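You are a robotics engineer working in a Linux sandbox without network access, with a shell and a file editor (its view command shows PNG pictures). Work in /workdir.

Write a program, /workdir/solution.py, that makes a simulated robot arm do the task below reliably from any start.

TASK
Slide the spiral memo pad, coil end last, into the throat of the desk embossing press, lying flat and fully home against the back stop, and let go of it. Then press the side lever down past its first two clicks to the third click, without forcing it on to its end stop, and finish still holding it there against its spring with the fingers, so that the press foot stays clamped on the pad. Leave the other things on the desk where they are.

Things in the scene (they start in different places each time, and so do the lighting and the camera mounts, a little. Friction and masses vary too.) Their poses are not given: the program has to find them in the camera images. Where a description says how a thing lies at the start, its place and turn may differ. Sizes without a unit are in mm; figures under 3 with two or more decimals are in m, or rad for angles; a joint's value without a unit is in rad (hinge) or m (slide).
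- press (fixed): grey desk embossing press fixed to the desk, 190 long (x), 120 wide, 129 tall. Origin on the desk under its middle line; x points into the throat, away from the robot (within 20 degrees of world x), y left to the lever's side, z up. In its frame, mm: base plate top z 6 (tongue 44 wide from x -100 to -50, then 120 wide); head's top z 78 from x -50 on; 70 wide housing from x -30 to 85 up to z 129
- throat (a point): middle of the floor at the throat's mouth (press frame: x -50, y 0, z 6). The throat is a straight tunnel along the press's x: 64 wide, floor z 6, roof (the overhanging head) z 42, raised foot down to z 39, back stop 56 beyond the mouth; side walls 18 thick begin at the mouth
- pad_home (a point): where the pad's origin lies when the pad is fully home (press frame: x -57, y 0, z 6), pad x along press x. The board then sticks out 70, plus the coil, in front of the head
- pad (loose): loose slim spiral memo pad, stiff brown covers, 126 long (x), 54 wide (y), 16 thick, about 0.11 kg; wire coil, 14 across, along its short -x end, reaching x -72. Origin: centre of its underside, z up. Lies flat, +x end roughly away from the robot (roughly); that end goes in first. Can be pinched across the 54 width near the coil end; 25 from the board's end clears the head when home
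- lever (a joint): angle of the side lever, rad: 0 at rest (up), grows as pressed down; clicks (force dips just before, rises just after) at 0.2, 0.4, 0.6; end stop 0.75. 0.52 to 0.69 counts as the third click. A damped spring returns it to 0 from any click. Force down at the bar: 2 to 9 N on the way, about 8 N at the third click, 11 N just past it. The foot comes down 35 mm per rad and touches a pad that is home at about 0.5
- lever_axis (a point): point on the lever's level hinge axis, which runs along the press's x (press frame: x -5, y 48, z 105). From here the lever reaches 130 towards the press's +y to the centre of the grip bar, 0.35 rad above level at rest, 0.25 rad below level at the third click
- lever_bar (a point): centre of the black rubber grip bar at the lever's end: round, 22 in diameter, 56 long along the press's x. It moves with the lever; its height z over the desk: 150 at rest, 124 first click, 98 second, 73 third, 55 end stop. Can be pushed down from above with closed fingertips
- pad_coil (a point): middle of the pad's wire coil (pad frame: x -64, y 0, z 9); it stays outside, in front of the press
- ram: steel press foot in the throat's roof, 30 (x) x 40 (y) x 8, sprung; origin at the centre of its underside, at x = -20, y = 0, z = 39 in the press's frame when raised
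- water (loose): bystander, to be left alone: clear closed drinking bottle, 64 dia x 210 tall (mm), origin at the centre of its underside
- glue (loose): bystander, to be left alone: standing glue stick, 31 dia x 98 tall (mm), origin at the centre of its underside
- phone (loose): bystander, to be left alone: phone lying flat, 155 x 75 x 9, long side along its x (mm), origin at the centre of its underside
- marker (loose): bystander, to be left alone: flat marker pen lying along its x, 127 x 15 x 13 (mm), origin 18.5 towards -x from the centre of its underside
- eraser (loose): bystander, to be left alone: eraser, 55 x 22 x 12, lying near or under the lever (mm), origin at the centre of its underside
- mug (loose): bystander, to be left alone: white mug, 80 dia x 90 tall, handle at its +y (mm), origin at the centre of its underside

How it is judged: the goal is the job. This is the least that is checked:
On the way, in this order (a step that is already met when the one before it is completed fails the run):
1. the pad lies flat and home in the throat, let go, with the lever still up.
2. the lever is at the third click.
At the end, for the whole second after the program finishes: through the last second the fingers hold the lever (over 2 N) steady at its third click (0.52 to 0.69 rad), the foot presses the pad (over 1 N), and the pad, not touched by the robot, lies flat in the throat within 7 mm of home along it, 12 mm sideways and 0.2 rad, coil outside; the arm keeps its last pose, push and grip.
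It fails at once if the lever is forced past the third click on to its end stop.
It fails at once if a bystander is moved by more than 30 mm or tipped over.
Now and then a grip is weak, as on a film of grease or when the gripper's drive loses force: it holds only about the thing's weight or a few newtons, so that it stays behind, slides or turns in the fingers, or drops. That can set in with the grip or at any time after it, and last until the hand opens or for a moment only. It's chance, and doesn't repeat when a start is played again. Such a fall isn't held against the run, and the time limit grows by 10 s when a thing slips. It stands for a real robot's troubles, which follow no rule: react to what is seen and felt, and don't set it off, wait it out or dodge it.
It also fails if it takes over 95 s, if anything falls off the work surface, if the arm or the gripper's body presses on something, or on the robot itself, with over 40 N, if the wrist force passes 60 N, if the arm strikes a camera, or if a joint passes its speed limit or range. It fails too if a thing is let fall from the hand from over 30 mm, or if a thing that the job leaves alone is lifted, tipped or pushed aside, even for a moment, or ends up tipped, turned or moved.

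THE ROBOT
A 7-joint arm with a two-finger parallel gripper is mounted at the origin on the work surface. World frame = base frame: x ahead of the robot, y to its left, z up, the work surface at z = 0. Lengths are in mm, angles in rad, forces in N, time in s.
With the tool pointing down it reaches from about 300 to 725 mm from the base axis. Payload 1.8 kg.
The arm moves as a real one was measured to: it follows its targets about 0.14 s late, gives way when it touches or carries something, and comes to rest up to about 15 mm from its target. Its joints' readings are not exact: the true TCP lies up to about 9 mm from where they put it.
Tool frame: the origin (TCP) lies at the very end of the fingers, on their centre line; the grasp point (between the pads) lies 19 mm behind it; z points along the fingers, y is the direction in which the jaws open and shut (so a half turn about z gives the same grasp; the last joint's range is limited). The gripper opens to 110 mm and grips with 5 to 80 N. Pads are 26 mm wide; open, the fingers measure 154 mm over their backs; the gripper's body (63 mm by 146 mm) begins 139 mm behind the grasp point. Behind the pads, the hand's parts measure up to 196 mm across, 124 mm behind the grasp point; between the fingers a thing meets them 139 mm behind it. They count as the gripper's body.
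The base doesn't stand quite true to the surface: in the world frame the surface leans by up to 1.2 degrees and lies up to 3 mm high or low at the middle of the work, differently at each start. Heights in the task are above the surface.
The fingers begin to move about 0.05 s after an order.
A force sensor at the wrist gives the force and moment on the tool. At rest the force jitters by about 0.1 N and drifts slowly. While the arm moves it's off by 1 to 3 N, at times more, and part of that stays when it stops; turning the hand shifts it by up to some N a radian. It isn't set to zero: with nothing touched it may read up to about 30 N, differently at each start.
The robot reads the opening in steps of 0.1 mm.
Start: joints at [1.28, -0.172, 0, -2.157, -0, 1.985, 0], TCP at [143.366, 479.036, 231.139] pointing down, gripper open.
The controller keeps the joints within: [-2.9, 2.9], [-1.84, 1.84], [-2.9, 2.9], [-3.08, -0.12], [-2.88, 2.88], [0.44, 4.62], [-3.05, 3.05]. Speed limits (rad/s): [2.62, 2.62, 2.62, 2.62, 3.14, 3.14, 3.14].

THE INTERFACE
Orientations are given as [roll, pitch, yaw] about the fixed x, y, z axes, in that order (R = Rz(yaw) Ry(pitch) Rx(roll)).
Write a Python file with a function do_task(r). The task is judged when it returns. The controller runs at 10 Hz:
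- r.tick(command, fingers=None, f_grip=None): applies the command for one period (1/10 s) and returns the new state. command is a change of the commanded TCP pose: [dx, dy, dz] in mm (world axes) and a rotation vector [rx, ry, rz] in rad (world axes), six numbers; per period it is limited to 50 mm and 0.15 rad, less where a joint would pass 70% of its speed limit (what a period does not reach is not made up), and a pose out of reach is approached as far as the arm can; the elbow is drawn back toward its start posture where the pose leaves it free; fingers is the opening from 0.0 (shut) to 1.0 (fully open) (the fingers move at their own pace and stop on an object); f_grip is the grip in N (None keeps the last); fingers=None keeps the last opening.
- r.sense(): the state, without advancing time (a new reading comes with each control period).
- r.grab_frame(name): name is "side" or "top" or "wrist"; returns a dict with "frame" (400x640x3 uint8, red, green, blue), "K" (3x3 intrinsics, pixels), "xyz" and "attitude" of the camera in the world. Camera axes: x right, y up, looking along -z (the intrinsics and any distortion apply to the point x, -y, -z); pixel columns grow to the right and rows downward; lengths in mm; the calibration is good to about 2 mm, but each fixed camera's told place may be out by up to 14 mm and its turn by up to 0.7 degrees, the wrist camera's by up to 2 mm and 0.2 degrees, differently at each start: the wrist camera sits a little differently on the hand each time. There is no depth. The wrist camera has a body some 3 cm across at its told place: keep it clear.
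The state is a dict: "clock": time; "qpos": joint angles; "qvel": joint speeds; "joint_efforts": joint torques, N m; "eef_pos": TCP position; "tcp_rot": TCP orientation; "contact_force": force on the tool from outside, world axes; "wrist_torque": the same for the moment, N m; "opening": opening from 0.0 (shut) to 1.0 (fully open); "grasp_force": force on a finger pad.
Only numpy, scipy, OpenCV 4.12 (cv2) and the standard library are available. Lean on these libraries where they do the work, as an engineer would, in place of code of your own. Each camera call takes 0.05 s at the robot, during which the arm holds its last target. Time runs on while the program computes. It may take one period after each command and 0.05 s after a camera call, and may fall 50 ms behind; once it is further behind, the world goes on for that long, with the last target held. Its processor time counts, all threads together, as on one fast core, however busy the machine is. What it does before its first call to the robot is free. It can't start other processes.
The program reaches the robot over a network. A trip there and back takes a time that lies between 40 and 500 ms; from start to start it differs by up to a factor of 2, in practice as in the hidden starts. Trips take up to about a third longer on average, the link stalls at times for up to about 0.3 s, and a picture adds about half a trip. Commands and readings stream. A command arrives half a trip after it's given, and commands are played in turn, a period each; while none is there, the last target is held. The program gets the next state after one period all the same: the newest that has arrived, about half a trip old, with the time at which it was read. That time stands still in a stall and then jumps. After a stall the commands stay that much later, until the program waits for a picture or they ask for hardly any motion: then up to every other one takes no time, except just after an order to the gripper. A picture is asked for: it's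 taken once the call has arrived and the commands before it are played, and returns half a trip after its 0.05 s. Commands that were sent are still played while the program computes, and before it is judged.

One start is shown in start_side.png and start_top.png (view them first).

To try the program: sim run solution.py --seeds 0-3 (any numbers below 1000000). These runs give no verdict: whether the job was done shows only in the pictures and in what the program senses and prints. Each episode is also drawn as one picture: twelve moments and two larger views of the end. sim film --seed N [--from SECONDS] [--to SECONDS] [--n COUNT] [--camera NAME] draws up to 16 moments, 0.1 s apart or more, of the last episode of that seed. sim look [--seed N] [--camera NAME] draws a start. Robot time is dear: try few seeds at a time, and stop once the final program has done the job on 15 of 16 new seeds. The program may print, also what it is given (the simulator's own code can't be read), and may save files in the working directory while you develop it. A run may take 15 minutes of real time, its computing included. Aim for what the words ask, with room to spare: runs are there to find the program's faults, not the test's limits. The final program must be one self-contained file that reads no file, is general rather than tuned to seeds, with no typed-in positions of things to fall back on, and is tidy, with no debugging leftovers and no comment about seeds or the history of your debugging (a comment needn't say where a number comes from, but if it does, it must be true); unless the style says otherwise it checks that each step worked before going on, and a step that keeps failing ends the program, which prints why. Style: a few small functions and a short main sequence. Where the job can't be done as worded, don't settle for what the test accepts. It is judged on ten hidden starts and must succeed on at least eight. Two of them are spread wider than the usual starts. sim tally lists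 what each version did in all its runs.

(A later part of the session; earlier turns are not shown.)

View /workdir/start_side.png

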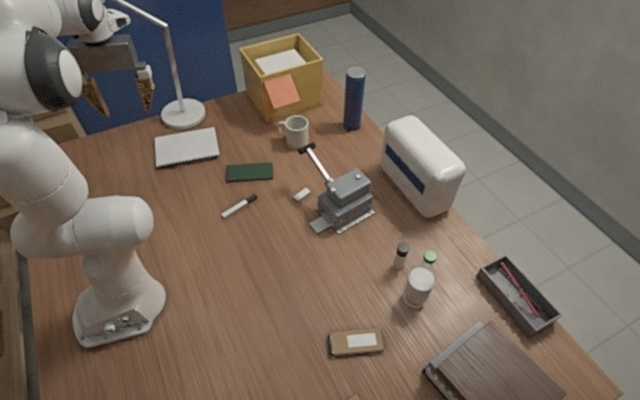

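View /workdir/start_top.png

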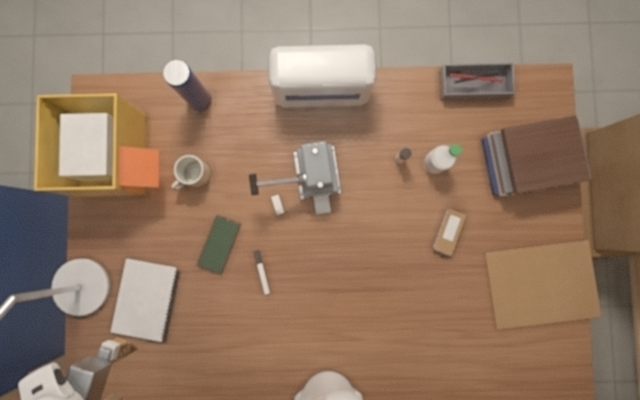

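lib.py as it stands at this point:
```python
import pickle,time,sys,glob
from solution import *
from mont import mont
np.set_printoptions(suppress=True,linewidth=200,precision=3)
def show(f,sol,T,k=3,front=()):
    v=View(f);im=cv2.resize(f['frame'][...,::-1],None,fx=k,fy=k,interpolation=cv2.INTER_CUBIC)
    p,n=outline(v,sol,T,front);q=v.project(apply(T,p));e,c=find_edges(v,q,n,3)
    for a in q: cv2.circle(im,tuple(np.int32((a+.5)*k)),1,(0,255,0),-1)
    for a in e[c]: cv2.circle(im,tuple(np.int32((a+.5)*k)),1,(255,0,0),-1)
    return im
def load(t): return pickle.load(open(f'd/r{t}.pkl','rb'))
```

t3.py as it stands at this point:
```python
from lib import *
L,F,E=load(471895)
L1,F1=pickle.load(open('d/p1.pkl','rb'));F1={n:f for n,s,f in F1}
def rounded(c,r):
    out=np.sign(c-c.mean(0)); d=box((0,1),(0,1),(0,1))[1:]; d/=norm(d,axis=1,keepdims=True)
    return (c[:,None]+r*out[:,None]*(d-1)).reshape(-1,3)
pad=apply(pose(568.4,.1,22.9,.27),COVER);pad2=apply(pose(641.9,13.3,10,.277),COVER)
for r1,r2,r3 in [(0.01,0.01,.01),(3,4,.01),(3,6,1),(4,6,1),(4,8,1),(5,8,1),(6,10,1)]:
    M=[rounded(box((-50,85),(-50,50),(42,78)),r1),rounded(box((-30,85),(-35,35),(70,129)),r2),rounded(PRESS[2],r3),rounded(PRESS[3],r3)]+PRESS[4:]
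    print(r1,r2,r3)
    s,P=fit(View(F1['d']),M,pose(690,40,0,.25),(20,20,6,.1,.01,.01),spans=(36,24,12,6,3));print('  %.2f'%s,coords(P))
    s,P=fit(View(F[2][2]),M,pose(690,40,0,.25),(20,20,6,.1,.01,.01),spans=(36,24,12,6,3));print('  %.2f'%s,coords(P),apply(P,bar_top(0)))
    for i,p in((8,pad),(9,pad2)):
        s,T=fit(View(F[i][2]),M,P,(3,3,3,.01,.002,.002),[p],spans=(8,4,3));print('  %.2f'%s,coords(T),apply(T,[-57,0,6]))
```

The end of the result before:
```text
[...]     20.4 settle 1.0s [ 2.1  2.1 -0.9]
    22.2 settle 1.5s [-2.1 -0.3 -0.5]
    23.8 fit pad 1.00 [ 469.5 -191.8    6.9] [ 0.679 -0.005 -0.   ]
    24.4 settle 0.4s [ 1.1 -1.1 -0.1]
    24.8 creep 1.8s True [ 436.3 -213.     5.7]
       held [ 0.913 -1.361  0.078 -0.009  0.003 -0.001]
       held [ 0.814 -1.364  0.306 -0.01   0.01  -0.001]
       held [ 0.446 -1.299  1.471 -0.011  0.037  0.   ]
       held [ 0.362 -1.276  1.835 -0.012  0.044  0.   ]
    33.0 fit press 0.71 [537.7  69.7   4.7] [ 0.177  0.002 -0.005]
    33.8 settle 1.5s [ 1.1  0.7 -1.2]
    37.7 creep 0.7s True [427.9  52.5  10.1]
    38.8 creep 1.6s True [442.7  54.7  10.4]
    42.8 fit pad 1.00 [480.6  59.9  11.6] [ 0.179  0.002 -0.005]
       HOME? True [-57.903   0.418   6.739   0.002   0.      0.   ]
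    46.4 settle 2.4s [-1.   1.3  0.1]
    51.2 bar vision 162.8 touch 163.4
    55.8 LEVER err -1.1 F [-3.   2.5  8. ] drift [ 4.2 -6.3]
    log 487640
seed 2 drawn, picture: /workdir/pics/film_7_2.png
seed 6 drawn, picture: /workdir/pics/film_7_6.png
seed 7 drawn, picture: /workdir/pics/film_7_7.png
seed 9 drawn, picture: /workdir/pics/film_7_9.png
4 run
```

```bash
cd /workdir; cat > t3.py <<'E'
from lib import *
ims=[]
for t,a,b in((433988,15,19.5),(487640,13.2,16.5)):
    L,F,E=load(t)
    ims+=[F[i][2]['frame'][...,::-1] for i in (4,5,6)]
    for c,s in L:
        if a<s['clock']<b: print('%.1f'%s['clock'],c[:3].round(1),s['eef_pos'].round(1),s['tcp_rot'],s['contact_force'].round(1),round(s['opening']*110,1),round(s['grasp_force'],1))
cv2.imwrite('m.png',mont(ims,3))
E
python3 t3.py
```

View /workdir/m.png

```text
15.0 [-0.1  0.  -2.2] [ 338.  -298.9   15.1] [-3.139 -0.     0.439] [ 1.1 -4.9  0.9] 72.1 0.0
15.1 [-0.   0.  -2.2] [ 337.7 -298.7   12.8] [-3.138  0.     0.439] [ 1.5 -4.5  0.3] 72.1 0.0
15.2 [-0.  -0.  -2.2] [ 337.5 -298.6   11.1] [-3.137  0.001  0.439] [ 1.8 -4.6  0.6] 72.1 0.0
15.3 [-0.  -0.  -2.2] [ 337.3 -298.5    8.4] [-3.136  0.002  0.439] [ 1.4 -4.9  1. ] 72.1 0.0
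15.4 [ 0.  -0.  -2.2] [ 337.2 -298.6    6.2] [-3.136  0.002  0.439] [ 1.4 -4.1  0.3] 72.1 0.0
15.5 [ 0.  -0.  -2.2] [ 337.2 -298.7    4.1] [-3.136  0.003  0.439] [ 0.8 -4.5  0.6] 72.1 0.0
15.6 [ 0.  -0.  -2.2] [ 337.3 -298.8    2. ] [-3.136  0.003  0.439] [ 1.2 -5.2  0.7] 72.1 0.0
15.7 [ 0.  -0.  -2.2] [ 337.4 -299.    -0.1] [-3.136  0.003  0.439] [ 1.6 -4.8  0.2] 72.1 0.0
15.8 [ 0.   0.  -2.2] [ 337.5 -299.2   -2.2] [-3.137  0.003  0.439] [ 0.6 -3.4  4.8] 71.9 2.3
15.9 [ 0.   0.  13.7] [ 337.7 -299.3   -2.4] [-3.137  0.003  0.439] [-1.3 -2.2  8.2] 71.9 3.7
16.0 [0. 0. 0.] [ 337.7 -299.3   -2.4] [-3.137  0.003  0.439] [-1.1 -2.2  8.2] 71.9 3.7
16.1 [0. 0. 0.] [ 337.7 -299.3   -2.4] [-3.137  0.003  0.439] [-1.2 -2.5  8.1] 71.9 3.7
16.2 [0. 0. 0.] [ 337.7 -299.3   -2.5] [-3.137  0.003  0.439] [-1.5 -2.3  9.4] 71.9 4.5
16.3 [0. 0. 0.] [ 339.  -300.8   -2. ] [-3.142  0.001  0.439] [ 1.2 -5.8  1.4] 60.5 0.7
16.4 [0. 0. 0.] [ 339.3 -301.2   -1.8] [3.141 0.    0.438] [ 1.3 -4.9  0.4] 51.3 50.1
16.5 [0. 0. 0.] [ 339.3 -301.1   -1.8] [ 3.141 -0.     0.439] [ 1.1 -4.8  0.4] 51.3 50.1
16.6 [ 0.3 -0.3  4.2] [ 339.3 -301.1   -1.8] [ 3.141 -0.     0.439] [ 1.  -4.7  0.2] 51.3 50.1
16.7 [ 0.7 -0.8 10.1] [ 339.4 -301.1   -1.8] [ 3.141 -0.     0.439] [ 1.1 -4.9  0.4] 51.3 50.1
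16.8 [ 0.7 -0.8 10.1] [ 339.4 -301.1   -1.8] [ 3.141 -0.     0.439] [ 0.7 -4.7  0.2] 51.3 50.1
16.9 [ 0.3 -0.3  4.2] [ 339.3 -301.1   -1.8] [ 3.141 -0.     0.439] [ 0.9 -4.8  0.4] 51.3 50.1
17.0 [0. 0. 0.] [ 339.3 -301.1   -1.8] [ 3.141 -0.     0.438] [ 1.1 -4.9  0.3] 51.3 50.1
17.1 [0. 0. 0.] [ 339.7 -301.4   -1.4] [ 3.141 -0.     0.439] [ 1.  -4.6 -0.4] 51.3 49.9
17.8 [0. 0. 0.] [ 345.3 -305.8   18.2] [-3.141 -0.002  0.438] [ 1.2 -4.4 -0.6] 51.3 49.9
17.9 [0. 0. 0.] [ 345.2 -305.8   18.2] [-3.141 -0.002  0.438] [ 1.1 -4.6 -0.2] 51.3 49.9
18.0 [0. 0. 0.] [ 345.2 -305.7   18.2] [-3.141 -0.002  0.438] [ 1.2 -4.6 -0.4] 51.3 49.9
18.1 [0. 0. 0.] [ 345.2 -305.7   18.2] [-3.141 -0.002  0.438] [ 1.1 -4.5 -0.5] 51.3 49.9
18.2 [-0.6  0.5 -2.5] [ 345.2 -305.7   18.2] [-3.141 -0.002  0.438] [ 1.3 -4.8 -0.4] 51.3 49.9
18.3 [-0.6  0.5 -2.5] [ 345.2 -305.7   18.2] [-3.141 -0.002  0.438] [ 1.2 -4.6 -0.4] 51.3 49.9
18.4 [-0.6  0.5 -2.5] [ 345.2 -305.7   18.2] [-3.141 -0.002  0.438] [ 1.2 -4.5 -0.4] 51.3 49.9
18.5 [-0.6  0.5 -2.5] [ 345.2 -305.7   18.2] [-3.141 -0.002  0.438] [ 1.2 -4.7 -0.4] 51.3 49.9
18.6 [-0.6  0.5 -2.5] [ 345.2 -305.7   18.2] [-3.141 -0.002  0.438] [ 1.2 -4.5 -0.1] 51.3 49.9
18.7 [-0.6  0.5 -2.5] [ 344.5 -305.2   17.7] [-3.14  -0.001  0.438] [ 1.3 -4.4 -0.4] 51.3 49.9
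18.8 [-0.5  0.4 -2.5] [ 343.1 -303.9   16.6] [-3.137  0.     0.438] [ 1.4 -4.7 -0.3] 51.3 49.9
18.9 [-0.4  0.3 -2.5] [ 341.6 -302.6   15.2] [-3.135  0.001  0.438] [ 1.5 -4.3  0.3] 51.3 49.9
19.0 [-0.2  0.1 -2.5] [ 340.5 -301.7   13.6] [-3.134  0.001  0.438] [ 1.5 -4.7 -0.3] 51.3 49.9
19.1 [-0.1  0.1 -2.5] [ 339.8 -301.    11.6] [-3.135  0.001  0.438] [ 1.8 -4.9 -0.3] 51.3 49.9
19.2 [-0.  -0.  -2.5] [ 339.3 -300.6    9.1] [-3.135  0.001  0.438] [ 1.9 -5.  -0.6] 51.3 49.9
19.3 [ 0.  -0.1 -2.5] [ 338.9 -300.3    6.5] [-3.136  0.001  0.438] [ 1.2 -5.1 -0.4] 51.3 49.9
19.4 [ 0.   0.  10.3] [ 338.7 -300.2    3.9] [-3.137  0.001  0.438] [ 1.3 -5.  -0.7] 51.3 49.9
19.5 [0. 0. 0.] [ 338.6 -300.2    1.4] [-3.137  0.001  0.438] [ 0.8 -4.8 -0.8] 51.3 49.9
13.3 [ 0.2 -0.1 -2.2] [ 436.4 -213.8   21.2] [ 3.137 -0.004  0.683] [-2.5 -2.1 -3.1] 72.1 0.0
13.4 [ 0.2 -0.1 -2.2] [ 436.4 -213.9   18.9] [ 3.138 -0.004  0.683] [-3.  -2.2 -3.4] 72.1 0.0
13.5 [ 0.2 -0.1 -2.2] [ 436.3 -213.9   16.4] [ 3.138 -0.003  0.682] [-2.7 -1.8 -3.6] 72.1 0.0
13.6 [ 0.3 -0.1 -2.2] [ 436.3 -213.9   14. ] [ 3.138 -0.002  0.681] [-2.6 -1.7 -3.8] 72.1 0.0
13.7 [ 0.3 -0.1 -2.2] [ 436.3 -213.9   11.7] [ 3.139 -0.002  0.68 ] [-2.5 -2.1 -3.6] 72.1 0.0
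13.8 [ 0.3 -0.1 -2.2] [ 436.2 -213.9    9.5] [ 3.139 -0.001  0.679] [-2.5 -2.  -3.3] 72.1 0.0
13.9 [ 0.3 -0.1 -2.2] [ 436.2 -213.9    7.4] [ 3.139 -0.001  0.678] [-2.5 -1.8 -3. ] 72.1 0.0
14.0 [ 0.3 -0.1 -2.2] [ 436.4 -214.     6.1] [ 3.139 -0.001  0.677] [-4.8 -0.6  4.4] 71.9 3.5
14.1 [ 0.  0. 15.] [ 436.4 -214.     6.1] [ 3.139 -0.001  0.676] [-4.9 -0.7  4.1] 71.9 3.7
14.2 [0. 0. 0.] [ 436.4 -214.     6.1] [ 3.139 -0.001  0.676] [-4.8 -1.   3.9] 71.9 3.8
14.3 [0. 0. 0.] [ 437.6 -214.9    6.6] [ 3.135 -0.002  0.676] [-2.1 -2.7 -2.6] 60.5 0.4
14.4 [0. 0. 0.] [ 438.  -215.2    6.9] [ 3.135 -0.002  0.675] [-2.5 -1.8 -4.6] 51.3 50.0
14.5 [0. 0. 0.] [ 438.  -215.1    6.9] [ 3.135 -0.002  0.675] [-2.6 -2.1 -4.3] 51.3 50.0
14.6 [0. 0. 0.] [ 438.  -215.     6.9] [ 3.135 -0.002  0.675] [-2.8 -2.1 -3.5] 53.3 3.4
14.7 [0. 0. 0.] [ 438.  -215.     6.9] [ 3.135 -0.002  0.675] [-2.6 -2.1 -3.5] 53.5 2.4
14.8 [-0.1 -0.   4.2] [ 438.  -215.     6.9] [ 3.135 -0.002  0.675] [-2.5 -2.  -3.5] 53.5 2.3
14.9 [-0.3 -0.1 10.2] [ 438.  -215.     6.9] [ 3.135 -0.002  0.675] [-2.5 -2.1 -3.4] 53.5 2.3
15.0 [-0.3 -0.1 10.2] [ 438.1 -215.     6.9] [ 3.135 -0.002  0.675] [-2.7 -1.9 -3.6] 53.5 2.3
15.1 [-0.1 -0.   4.2] [ 438.2 -215.     7.4] [ 3.136 -0.002  0.676] [-2.7 -1.4 -4.8] 53.5 2.3
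15.2 [0. 0. 0.] [ 438.4 -214.8   11. ] [ 3.139 -0.     0.676] [-3.1 -1.9 -4.3] 53.3 2.3
15.3 [0. 0. 0.] [ 439.1 -214.8   18.3] [ 3.142 -0.     0.677] [-2.3 -1.7 -4.5] 52.9 2.3
15.7 [0. 0. 0.] [ 441.4 -216.3   33.9] [ 3.134 -0.005  0.677] [-2.4 -1.9 -3.6] 0.5 0.0
15.8 [0. 0. 0.] [ 441.4 -216.3   33.9] [ 3.134 -0.005  0.677] [-2.5 -1.8 -3.4] 0.5 0.0
15.9 [0. 0. 0.] [ 441.4 -216.2   33.9] [ 3.134 -0.005  0.677] [-2.4 -1.8 -3.6] 0.5 0.0
16.0 [0. 0. 0.] [ 441.4 -216.2   33.9] [ 3.134 -0.005  0.677] [-2.4 -1.8 -3.4] 0.5 0.0
16.1 [0. 0. 0.] [ 441.4 -216.2   33.9] [ 3.134 -0.005  0.677] [-2.3 -1.8 -3.7] 0.5 0.0
16.2 [0. 0. 0.] [ 441.4 -216.2   33.9] [ 3.134 -0.005  0.677] [-2.4 -1.9 -3.8] 0.5 0.0
16.3 [0. 0. 0.] [ 441.4 -216.2   33.9] [ 3.134 -0.005  0.677] [-2.5 -1.8 -3.6] 9.5 0.0
16.4 [0. 0. 0.] [ 441.4 -216.2   33.9] [ 3.134 -0.005  0.677] [-2.5 -1.9 -3.6] 49.1 0.0
```

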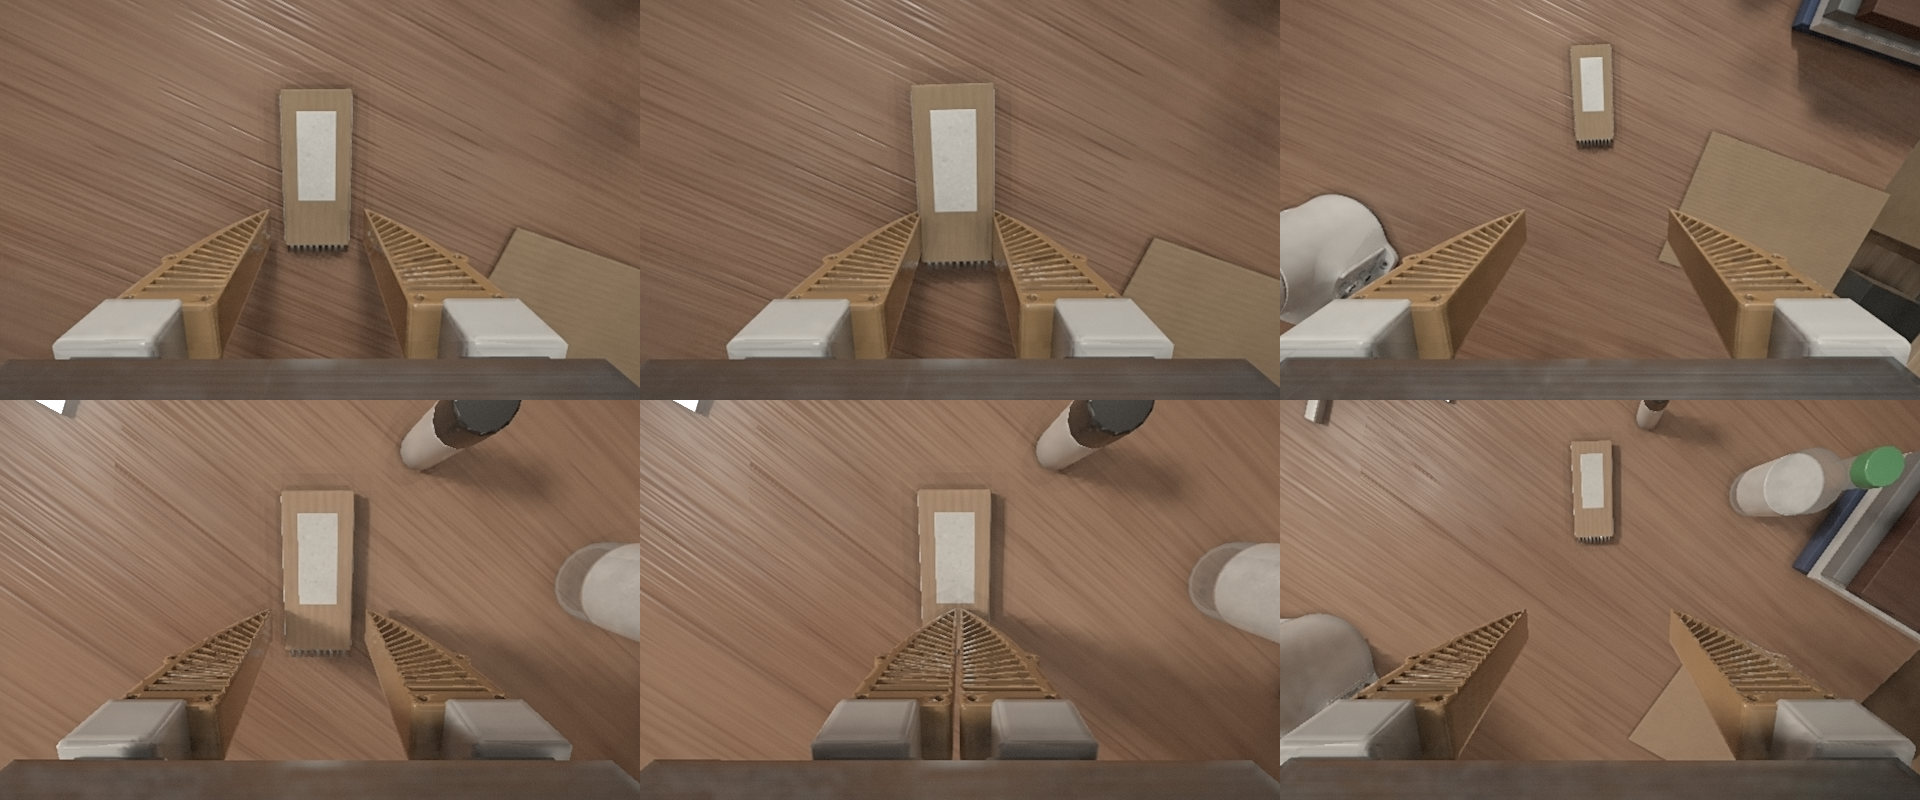

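```bash
cd /workdir; sim tally; cat > t3.py <<'E'
from lib import *
for t,ks in((464871,(1,4)),(506692,(2,)),(433988,(2,))):
    L,F,E=load(t)
    S=[e for e in E if e[0]=='settle']
    for k in ks:
      print()
      for c,s in L:
        if S[k][1]<s['clock']<=S[k][2]: print('%.1f'%s['clock'],c[:3].round(1),(c[3:]*1000).round(),s['eef_pos'].round(1),((s['tcp_rot']%[2*np.pi,99,99]-[np.pi,0,0]+9)%99-9).round(3))
E
python3 t3.py
```

```text
version 1, p0.py: 1 runs, on seeds 1; peak wrist force 0 N, highest fall 0 mm, largest shift of a thing to be left alone 0 mm
version 2, p1.py: 1 runs, on seeds 1; peak wrist force 11 N, highest fall 0 mm, largest shift of a thing to be left alone 0 mm
version 3, dev.py: 1 runs, on seeds 1; peak wrist force 9 N, highest fall 0 mm, largest shift of a thing to be left alone 0 mm
version 4, dev.py: 4 runs, on seeds 2,6-7,9; peak wrist force 11 N, highest fall 0 mm, largest shift of a thing to be left alone 142 mm
The program as it stands hasn't run.

9.3 [0. 0. 0.] [0. 0. 0.] [ 540.4 -269.6  101.2] [0.005 0.007 0.287]
9.4 [0. 0. 0.] [0. 0. 0.] [ 538.3 -269.    67.1] [0.008 0.012 0.287]
9.5 [0. 0. 0.] [0. 0. 0.] [ 536.4 -268.8   41.7] [0.01  0.018 0.287]
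9.6 [0. 0. 0.] [0. 0. 0.] [ 535.5 -268.9   27.6] [0.012 0.022 0.287]
9.7 [-0.1  1.   0.6] [ -2. -11.  -2.] [ 535.6 -268.8   24. ] [0.013 0.021 0.287]
9.8 [-0.1  0.7  2. ] [-2. -7. -2.] [ 536.5 -268.9   24.7] [0.013 0.018 0.286]
9.9 [-0.5  0.5  1.1] [-2. -3. -1.] [ 537.1 -268.8   25.2] [0.014 0.015 0.286]
10.0 [-0.6  0.3  0.5] [-2. -1. -0.] [ 537.8 -268.7   25.6] [0.014 0.013 0.285]
10.1 [-0.7  0.1  0.1] [-2.  0. -0.] [ 539.8 -269.1   26.2] [0.011 0.007 0.285]
10.2 [-1.4  0.6  0. ] [-1. -1. -1.] [ 542.2 -269.6   27.4] [0.008 0.001 0.285]
10.3 [-2.1  0.9  0.2] [-1.  0. -1.] [ 543.5 -269.5   29. ] [ 0.006 -0.005  0.285]
10.4 [-2.1  0.7 -0.2] [-1.  2. -1.] [ 543.6 -268.7   30.1] [ 0.005 -0.009  0.285]
10.5 [-1.7  0.2 -0.5] [-2.  2. -1.] [ 543.1 -267.9   30.7] [ 0.005 -0.011  0.285]
10.6 [-1.1 -0.2 -0.6] [-2.  3. -1.] [ 542.3 -266.8   31. ] [ 0.006 -0.013  0.285]
10.7 [-0.9 -0.4 -0.5] [-2.  2. -1.] [ 540.9 -265.6   30.8] [ 0.007 -0.014  0.285]
10.8 [-0.6 -0.5 -0.2] [-2.  2. -1.] [ 539.1 -264.2   30.5] [ 0.008 -0.015  0.285]
10.9 [-0.3 -0.7 -0.1] [-3.  2. -1.] [ 537.4 -263.1   30.2] [ 0.01  -0.014  0.285]
11.0 [ 0.  -0.9 -0.1] [-3.  2. -1.] [ 535.8 -262.6   29.8] [ 0.01  -0.013  0.286]
11.1 [ 0.3 -0.9 -0.1] [-3.  1. -1.] [ 534.6 -262.7   29.4] [ 0.01  -0.011  0.289]
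11.2 [ 0.5 -0.7 -0. ] [-2.  1. -2.] [ 533.8 -263.1   29.1] [ 0.009 -0.008  0.291]
11.3 [ 0.5 -0.4  0.1] [-1.  0. -3.] [ 533.2 -263.8   28.9] [ 0.007 -0.006  0.292]
11.4 [ 0.5 -0.2  0.1] [-1.  0. -2.] [ 532.8 -264.5   28.9] [ 0.005 -0.004  0.292]
11.5 [ 0.5 -0.2  0. ] [-0.  0. -2.] [ 532.5 -265.1   28.9] [ 0.002 -0.001  0.291]
11.6 [ 0.6 -0.2  0. ] [ 0. -0. -1.] [ 532.3 -265.4   28.8] [0.001 0.    0.289]
11.7 [ 0.7 -0.2  0. ] [ 0. -0. -1.] [ 532.2 -265.6   28.8] [-0.     0.001  0.286]
11.8 [ 0.6 -0.2  0. ] [ 0. -0. -0.] [ 532.3 -265.6   28.8] [-0.001  0.002  0.284]
11.9 [ 0.6 -0.2  0.1] [ 0. -0.  0.] [ 532.4 -265.5   28.8] [-0.001  0.002  0.282]
12.0 [ 0.5 -0.2  0.1] [ 0. -0.  0.] [ 532.5 -265.4   28.7] [-0.001  0.002  0.281]
12.1 [ 0.5 -0.2  0.1] [ 0. -0.  0.] [ 532.6 -265.3   28.7] [-0.001  0.001  0.28 ]

38.5 [0. 0. 0.] [0. 0. 0.] [605.  263.4 197.6] [-0.012 -0.021  1.626]
38.6 [0. 0. 0.] [0. 0. 0.] [605.4 264.2 195.4] [-0.01  -0.021  1.633]
38.7 [0. 0. 0.] [0. 0. 0.] [604.8 264.2 190.6] [-0.004 -0.019  1.636]
38.8 [0. 0. 0.] [0. 0. 0.] [605.4 264.8 184.8] [-0.001 -0.019  1.638]
38.9 [-0.4 -1.7 -2.3] [-9. -0.  3.] [605.9 265.2 180.3] [ 0.002 -0.018  1.638]
39.0 [-0.5 -1.3  0.5] [-5. -1.  2.] [606.1 265.1 178.3] [ 0.003 -0.017  1.639]
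39.1 [-0.4 -0.8  1.2] [-3. -1.  1.] [606.3 265.  178.2] [ 0.002 -0.017  1.639]
39.2 [-0.3 -0.5  0.9] [-2. -1.  1.] [606.4 264.8 178.2] [ 0.002 -0.016  1.639]
39.3 [-0.3 -0.3  0.6] [-1. -0.  0.] [606.6 264.3 178.1] [ 0.001 -0.012  1.641]
39.4 [-0.4 -0.5 -0.3] [-2.  0.  1.] [606.9 263.6 178. ] [-0.001 -0.008  1.643]
39.5 [-0.6 -0.4 -0. ] [-1.  1.  0.] [607.1 263.2 178. ] [-0.002 -0.005  1.645]
39.6 [-0.6 -0.4  0.4] [-0.  1. -0.] [607.1 263.  177.9] [-0.003 -0.003  1.646]
39.7 [-0.5 -0.3  0.6] [ 0.  1. -1.] [607.2 262.8 177.9] [-0.003 -0.001  1.646]
39.8 [-0.5 -0.2  0.6] [ 0.  1. -0.] [607.3 262.5 177.9] [-0.003  0.     1.646]
39.9 [-0.5 -0.2  0.3] [ 0.  1. -0.] [607.4 262.3 177.8] [-0.004  0.001  1.646]
40.0 [-0.6 -0.2  0.2] [ 0.  1. -0.] [607.5 262.1 177.8] [-0.004  0.002  1.646]
40.1 [-0.6 -0.1  0.3] [ 0.  1. -0.] [607.6 261.8 177.8] [-0.004  0.002  1.646]
40.2 [-0.6 -0.1  0.4] [ 1.  1. -0.] [607.8 261.5 177.8] [-0.004  0.003  1.646]
40.3 [-0.7  0.   0.5] [ 1.  1. -0.] [607.9 261.2 177.8] [-0.005  0.004  1.646]
40.4 [-0.7  0.1  0.4] [ 1.  1. -0.] [608.  261.  177.7] [-0.005  0.004  1.646]
40.5 [-0.7  0.1  0.4] [ 1.  1. -0.] [608.1 260.8 177.7] [-0.005  0.005  1.646]
40.6 [-0.7  0.1  0.4] [ 1.  1. -0.] [608.1 260.6 177.7] [-0.005  0.005  1.646]
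40.7 [-0.7  0.1  0.4] [ 1.  1. -0.] [608.2 260.6 177.7] [-0.005  0.006  1.646]
40.8 [-0.7  0.1  0.4] [ 1.  1. -0.] [608.2 260.5 177.8] [-0.005  0.006  1.646]
40.9 [-0.7  0.1  0.4] [ 1.  1. -0.] [608.1 260.4 178.1] [-0.005  0.006  1.647]
41.0 [-0.7  0.2  0.3] [ 1.  1. -0.] [607.8 260.2 178.5] [-0.005  0.007  1.647]
41.1 [-0.5  0.2  0.1] [ 1.  1. -0.] [607.5 260.  179. ] [-0.005  0.007  1.647]
41.2 [-0.5  0.3 -0.1] [ 1.  1. -0.] [607.1 259.8 179.7] [-0.004  0.008  1.647]
41.3 [-0.4  0.3 -0.2] [ 2.  1. -0.] [606.8 259.6 180.2] [-0.004  0.008  1.647]
41.4 [-0.3  0.4 -0.3] [ 2.  1. -0.] [606.5 259.4 180.7] [-0.004  0.009  1.647]
41.5 [-0.3  0.4 -0.3] [ 2.  1. -0.] [606.3 259.3 181. ] [-0.003  0.009  1.647]
41.6 [-0.3  0.4 -0.3] [ 2.  1. -0.] [606.2 259.1 181.2] [-0.003  0.009  1.647]
41.7 [-0.3  0.4 -0.3] [ 2.  1. -0.] [606.2 259.1 181.2] [-0.003  0.01   1.647]
41.8 [-0.3  0.4 -0.3] [ 2.  1. -0.] [606.2 259.  181.1] [-0.003  0.01   1.647]

11.8 [0. 0. 0.] [0. 0. 0.] [ 580.9 -271.7   31.4] [ 0.004  0.    -0.301]
11.9 [0. 0. 0.] [0. 0. 0.] [ 580.9 -271.7   31.3] [ 0.004  0.    -0.301]
12.0 [0. 0. 0.] [0. 0. 0.] [ 580.7 -271.7   30.9] [ 0.004  0.    -0.301]
12.1 [0. 0. 0.] [0. 0. 0.] [ 580.4 -271.7   30.4] [ 0.004  0.    -0.3  ]
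12.2 [ 0.9 -0.9 -0.1] [-2.  1. -1.] [ 580.1 -271.8   30.1] [ 0.005  0.    -0.3  ]
12.3 [ 0.7 -0.6  0.1] [-1.  0. -1.] [ 580.1 -271.7   30.1] [ 0.005  0.    -0.299]
12.4 [ 0.5 -0.4  0.1] [-1.  0. -1.] [ 580.1 -271.7   30. ] [ 0.005  0.    -0.299]
12.5 [ 0.3 -0.3  0.1] [-1.  0. -1.] [ 580.1 -271.8   30. ] [ 0.005  0.    -0.298]
12.6 [ 0.2 -0.2  0. ] [-0.  0. -1.] [ 580.1 -272.1   30. ] [ 0.004  0.    -0.297]
12.7 [ 0.5 -0.3 -0. ] [-0.  0. -2.] [ 580.1 -272.4   30.1] [ 0.003 -0.    -0.297]
12.8 [ 0.6 -0.2  0. ] [-0.  0. -2.] [ 580.1 -272.6   30.1] [ 0.002 -0.    -0.297]
12.9 [ 0.5 -0.2  0. ] [-0.  0. -1.] [ 580.1 -272.7   30.1] [ 0.001 -0.    -0.298]
13.0 [ 0.5 -0.2  0. ] [ 0.  0. -1.] [ 580.1 -272.8   30. ] [ 0.    -0.    -0.299]
13.1 [ 0.4 -0.2  0. ] [ 0. -0. -0.] [ 580.1 -272.8   30. ] [ 0.  -0.  -0.3]
13.2 [ 0.4 -0.2  0. ] [ 0. -0. -0.] [ 580.1 -272.8   30. ] [-0.    -0.    -0.301]
13.3 [ 0.5 -0.2  0. ] [ 0. -0.  0.] [ 580.1 -272.7   30. ] [-0.     0.    -0.302]
13.4 [ 0.5 -0.2  0. ] [ 0. -0.  0.] [ 580.1 -272.7   30. ] [-0.     0.    -0.303]
13.5 [ 0.5 -0.3  0. ] [ 0. -0.  0.] [ 580.1 -272.6   30. ] [-0.     0.    -0.304]
13.6 [ 0.4 -0.2  0. ] [ 0. -0.  0.] [ 580.1 -272.6   30. ] [-0.     0.    -0.304]
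13.7 [ 0.4 -0.2  0. ] [-0. -0.  0.] [ 580.1 -272.6   29.9] [-0.     0.    -0.304]
13.8 [ 0.4 -0.2  0. ] [-0.  0.  0.] [ 580.1 -272.7   29.9] [ 0.     0.    -0.304]
13.9 [ 0.5 -0.2  0. ] [-0.  0.  0.] [ 580.1 -272.7   30. ] [ 0.    -0.    -0.304]
14.0 [ 0.4 -0.2  0. ] [-0.  0.  0.] [ 580.3 -272.8   30.1] [ 0.    -0.    -0.304]
14.1 [ 0.4 -0.2 -0. ] [0. 0. 0.] [ 580.7 -273.    30.4] [ 0.    -0.001 -0.303]

11.4 [0. 0. 0.] [0. 0. 0.] [ 337.1 -298.1   29.2] [ 0.002 -0.001  0.436]
11.4 [0. 0. 0.] [0. 0. 0.] [ 337.1 -298.1   29.2] [ 0.002 -0.001  0.436]
11.6 [0. 0. 0.] [0. 0. 0.] [ 336.5 -296.6   26.7] [-0.    -0.005  0.438]
11.7 [0. 0. 0.] [0. 0. 0.] [ 335.9 -296.    25.8] [-0.    -0.005  0.439]
11.8 [0. 0. 0.] [0. 0. 0.] [ 335.7 -295.8   25.6] [-0.    -0.005  0.439]
11.9 [ 0.8 -1.4 -1.9] [-1.  2. -0.] [ 335.7 -295.8   25.6] [-0.    -0.005  0.439]
12.0 [ 0.5 -0.9 -1.3] [-1.  1. -0.] [ 335.8 -295.8   25.6] [-0.    -0.005  0.439]
12.1 [ 0.3 -0.6 -0.8] [-0.  1. -0.] [ 335.8 -295.8   25.6] [-0.    -0.005  0.439]
12.2 [ 0.2 -0.4 -0.6] [-0.  1. -0.] [ 335.8 -295.8   25.6] [-0.    -0.005  0.439]
12.3 [ 0.1 -0.3 -0.4] [-0.  0. -0.] [ 335.9 -295.9   25.7] [-0.001 -0.005  0.439]
12.4 [ 0.3 -0.6 -0.9] [-0.  1. -0.] [ 336.2 -296.2   25.8] [-0.002 -0.006  0.439]
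12.5 [ 0.3 -0.6 -1.1] [-0.  1. -0.] [ 336.4 -296.4   25.9] [-0.002 -0.006  0.439]
12.6 [ 0.2 -0.5 -1. ] [ 0.  2. -0.] [ 336.6 -296.6   25.9] [-0.003 -0.006  0.439]
12.7 [ 0.1 -0.4 -0.9] [ 0.  2. -0.] [ 336.6 -296.7   26. ] [-0.003 -0.006  0.439]
12.8 [ 0.1 -0.3 -0.7] [0. 1. 0.] [ 336.7 -296.8   25.9] [-0.004 -0.006  0.439]
12.9 [ 0.1 -0.3 -0.8] [0. 1. 0.] [ 336.8 -296.9   25.6] [-0.004 -0.006  0.439]
13.0 [ 0.2 -0.4 -0.7] [0. 1. 0.] [ 336.7 -296.9   24.8] [-0.004 -0.006  0.439]
13.1 [ 0.2 -0.4 -0.5] [ 0.  1. -0.] [ 336.5 -296.9   23.6] [-0.003 -0.005  0.439]
13.2 [ 0.3 -0.4 -0.1] [ 0.  1. -0.] [ 336.2 -296.7   22.3] [-0.002 -0.004  0.439]
13.3 [ 0.3 -0.4  0.3] [-0.  1. -0.] [ 335.9 -296.6   21.1] [-0.001 -0.004  0.439]
13.4 [ 0.4 -0.5  0.5] [-0.  0. -0.] [ 335.7 -296.4   20.1] [-0.    -0.003  0.439]
13.5 [ 0.4 -0.5  0.5] [-0.  0. -0.] [ 335.4 -296.3   19.3] [ 0.001 -0.002  0.439]
13.6 [ 0.4 -0.5  0.6] [-0.  0. -0.] [ 335.2 -296.1   18.6] [ 0.001 -0.002  0.439]
13.7 [ 0.5 -0.6  0.7] [-1.  0. -0.] [ 335.1 -296.    18.2] [ 0.002 -0.002  0.439]
13.8 [ 0.5 -0.6  0.7] [-1.  0. -0.] [ 335.3 -296.2   18.3] [ 0.002 -0.002  0.439]
13.9 [ 0.4 -0.4  0.6] [-0.  0. -0.] [ 336.  -296.8   18.7] [ 0.001 -0.002  0.439]
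14.0 [ 0.1 -0.2  0.4] [-0.  1. -0.] [ 336.7 -297.5   19.2] [-0.001 -0.003  0.439]
14.1 [-0.1 -0.   0.2] [ 0.  1. -0.] [ 337.6 -298.2   19.8] [-0.002 -0.004  0.439]
```

View /workdir/pics/film_7_6.png

```bash
cd /workdir; cat > t3.py <<'E'
from lib import *
L,F,E=load(506692)
print([(n,round(t,1)) for n,t,f in F])
cv2.imwrite('m.png',mont([F[i][2]['frame'][...,::-1] for i in (2,3,4,5,6,7,8,9,12)],3))
E
python3 t3.py
```

View /workdir/m.png

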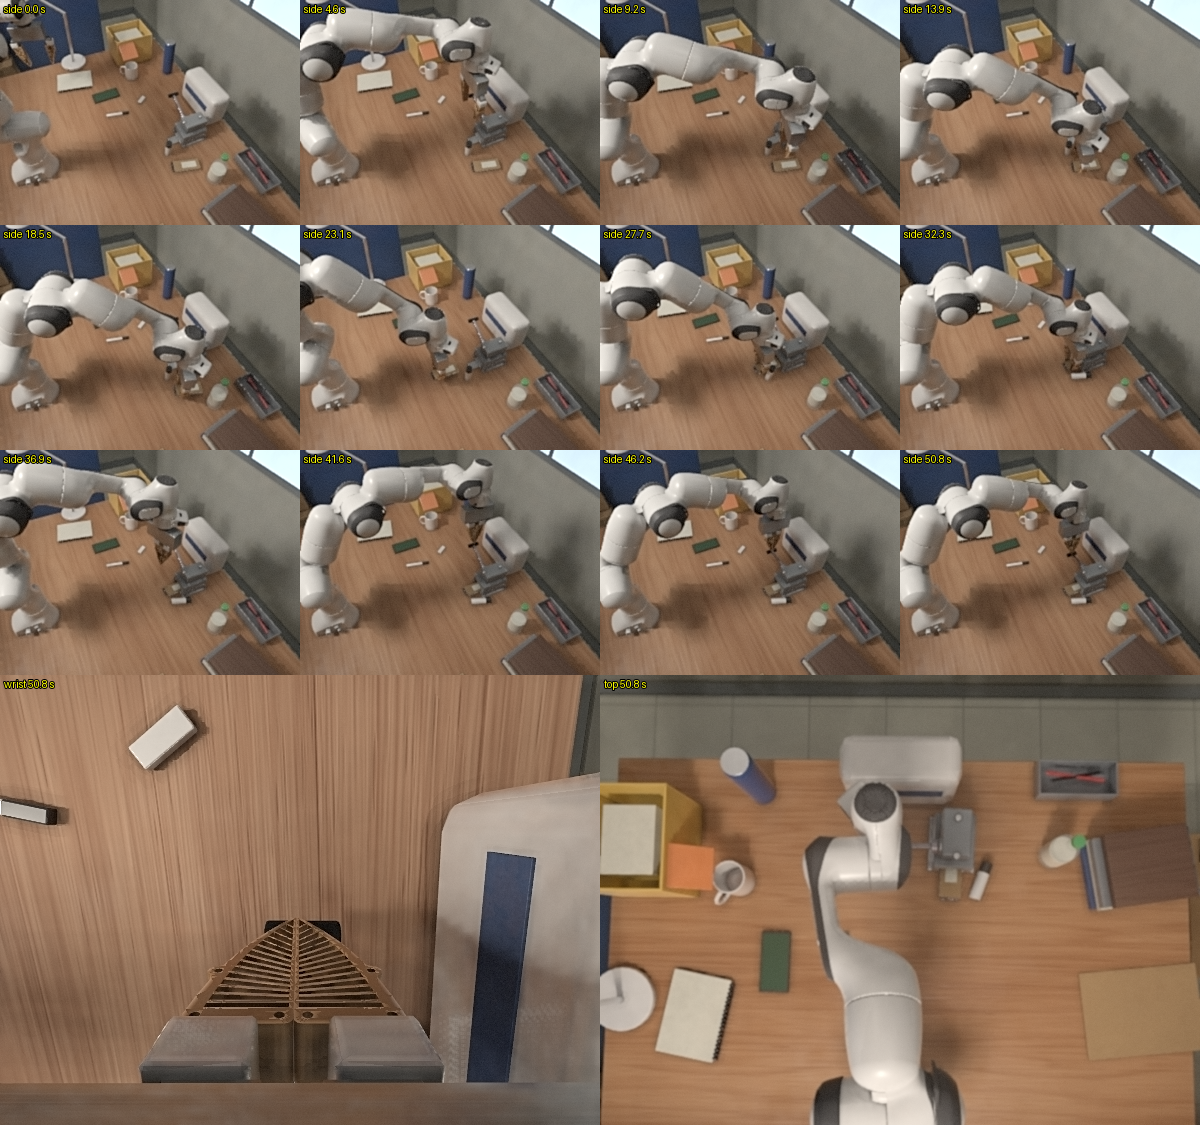

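```text
[('wrist', 0), ('top', 0), ('wrist', 4.3), ('wrist', 6.1), ('wrist', 10.9), ('wrist', 17.4), ('wrist', 19.4), ('wrist', 21.7), ('wrist', 24.1), ('wrist', 34.4), ('wrist', 47.9), ('side', 47.9), ('top', 47.9)]
```

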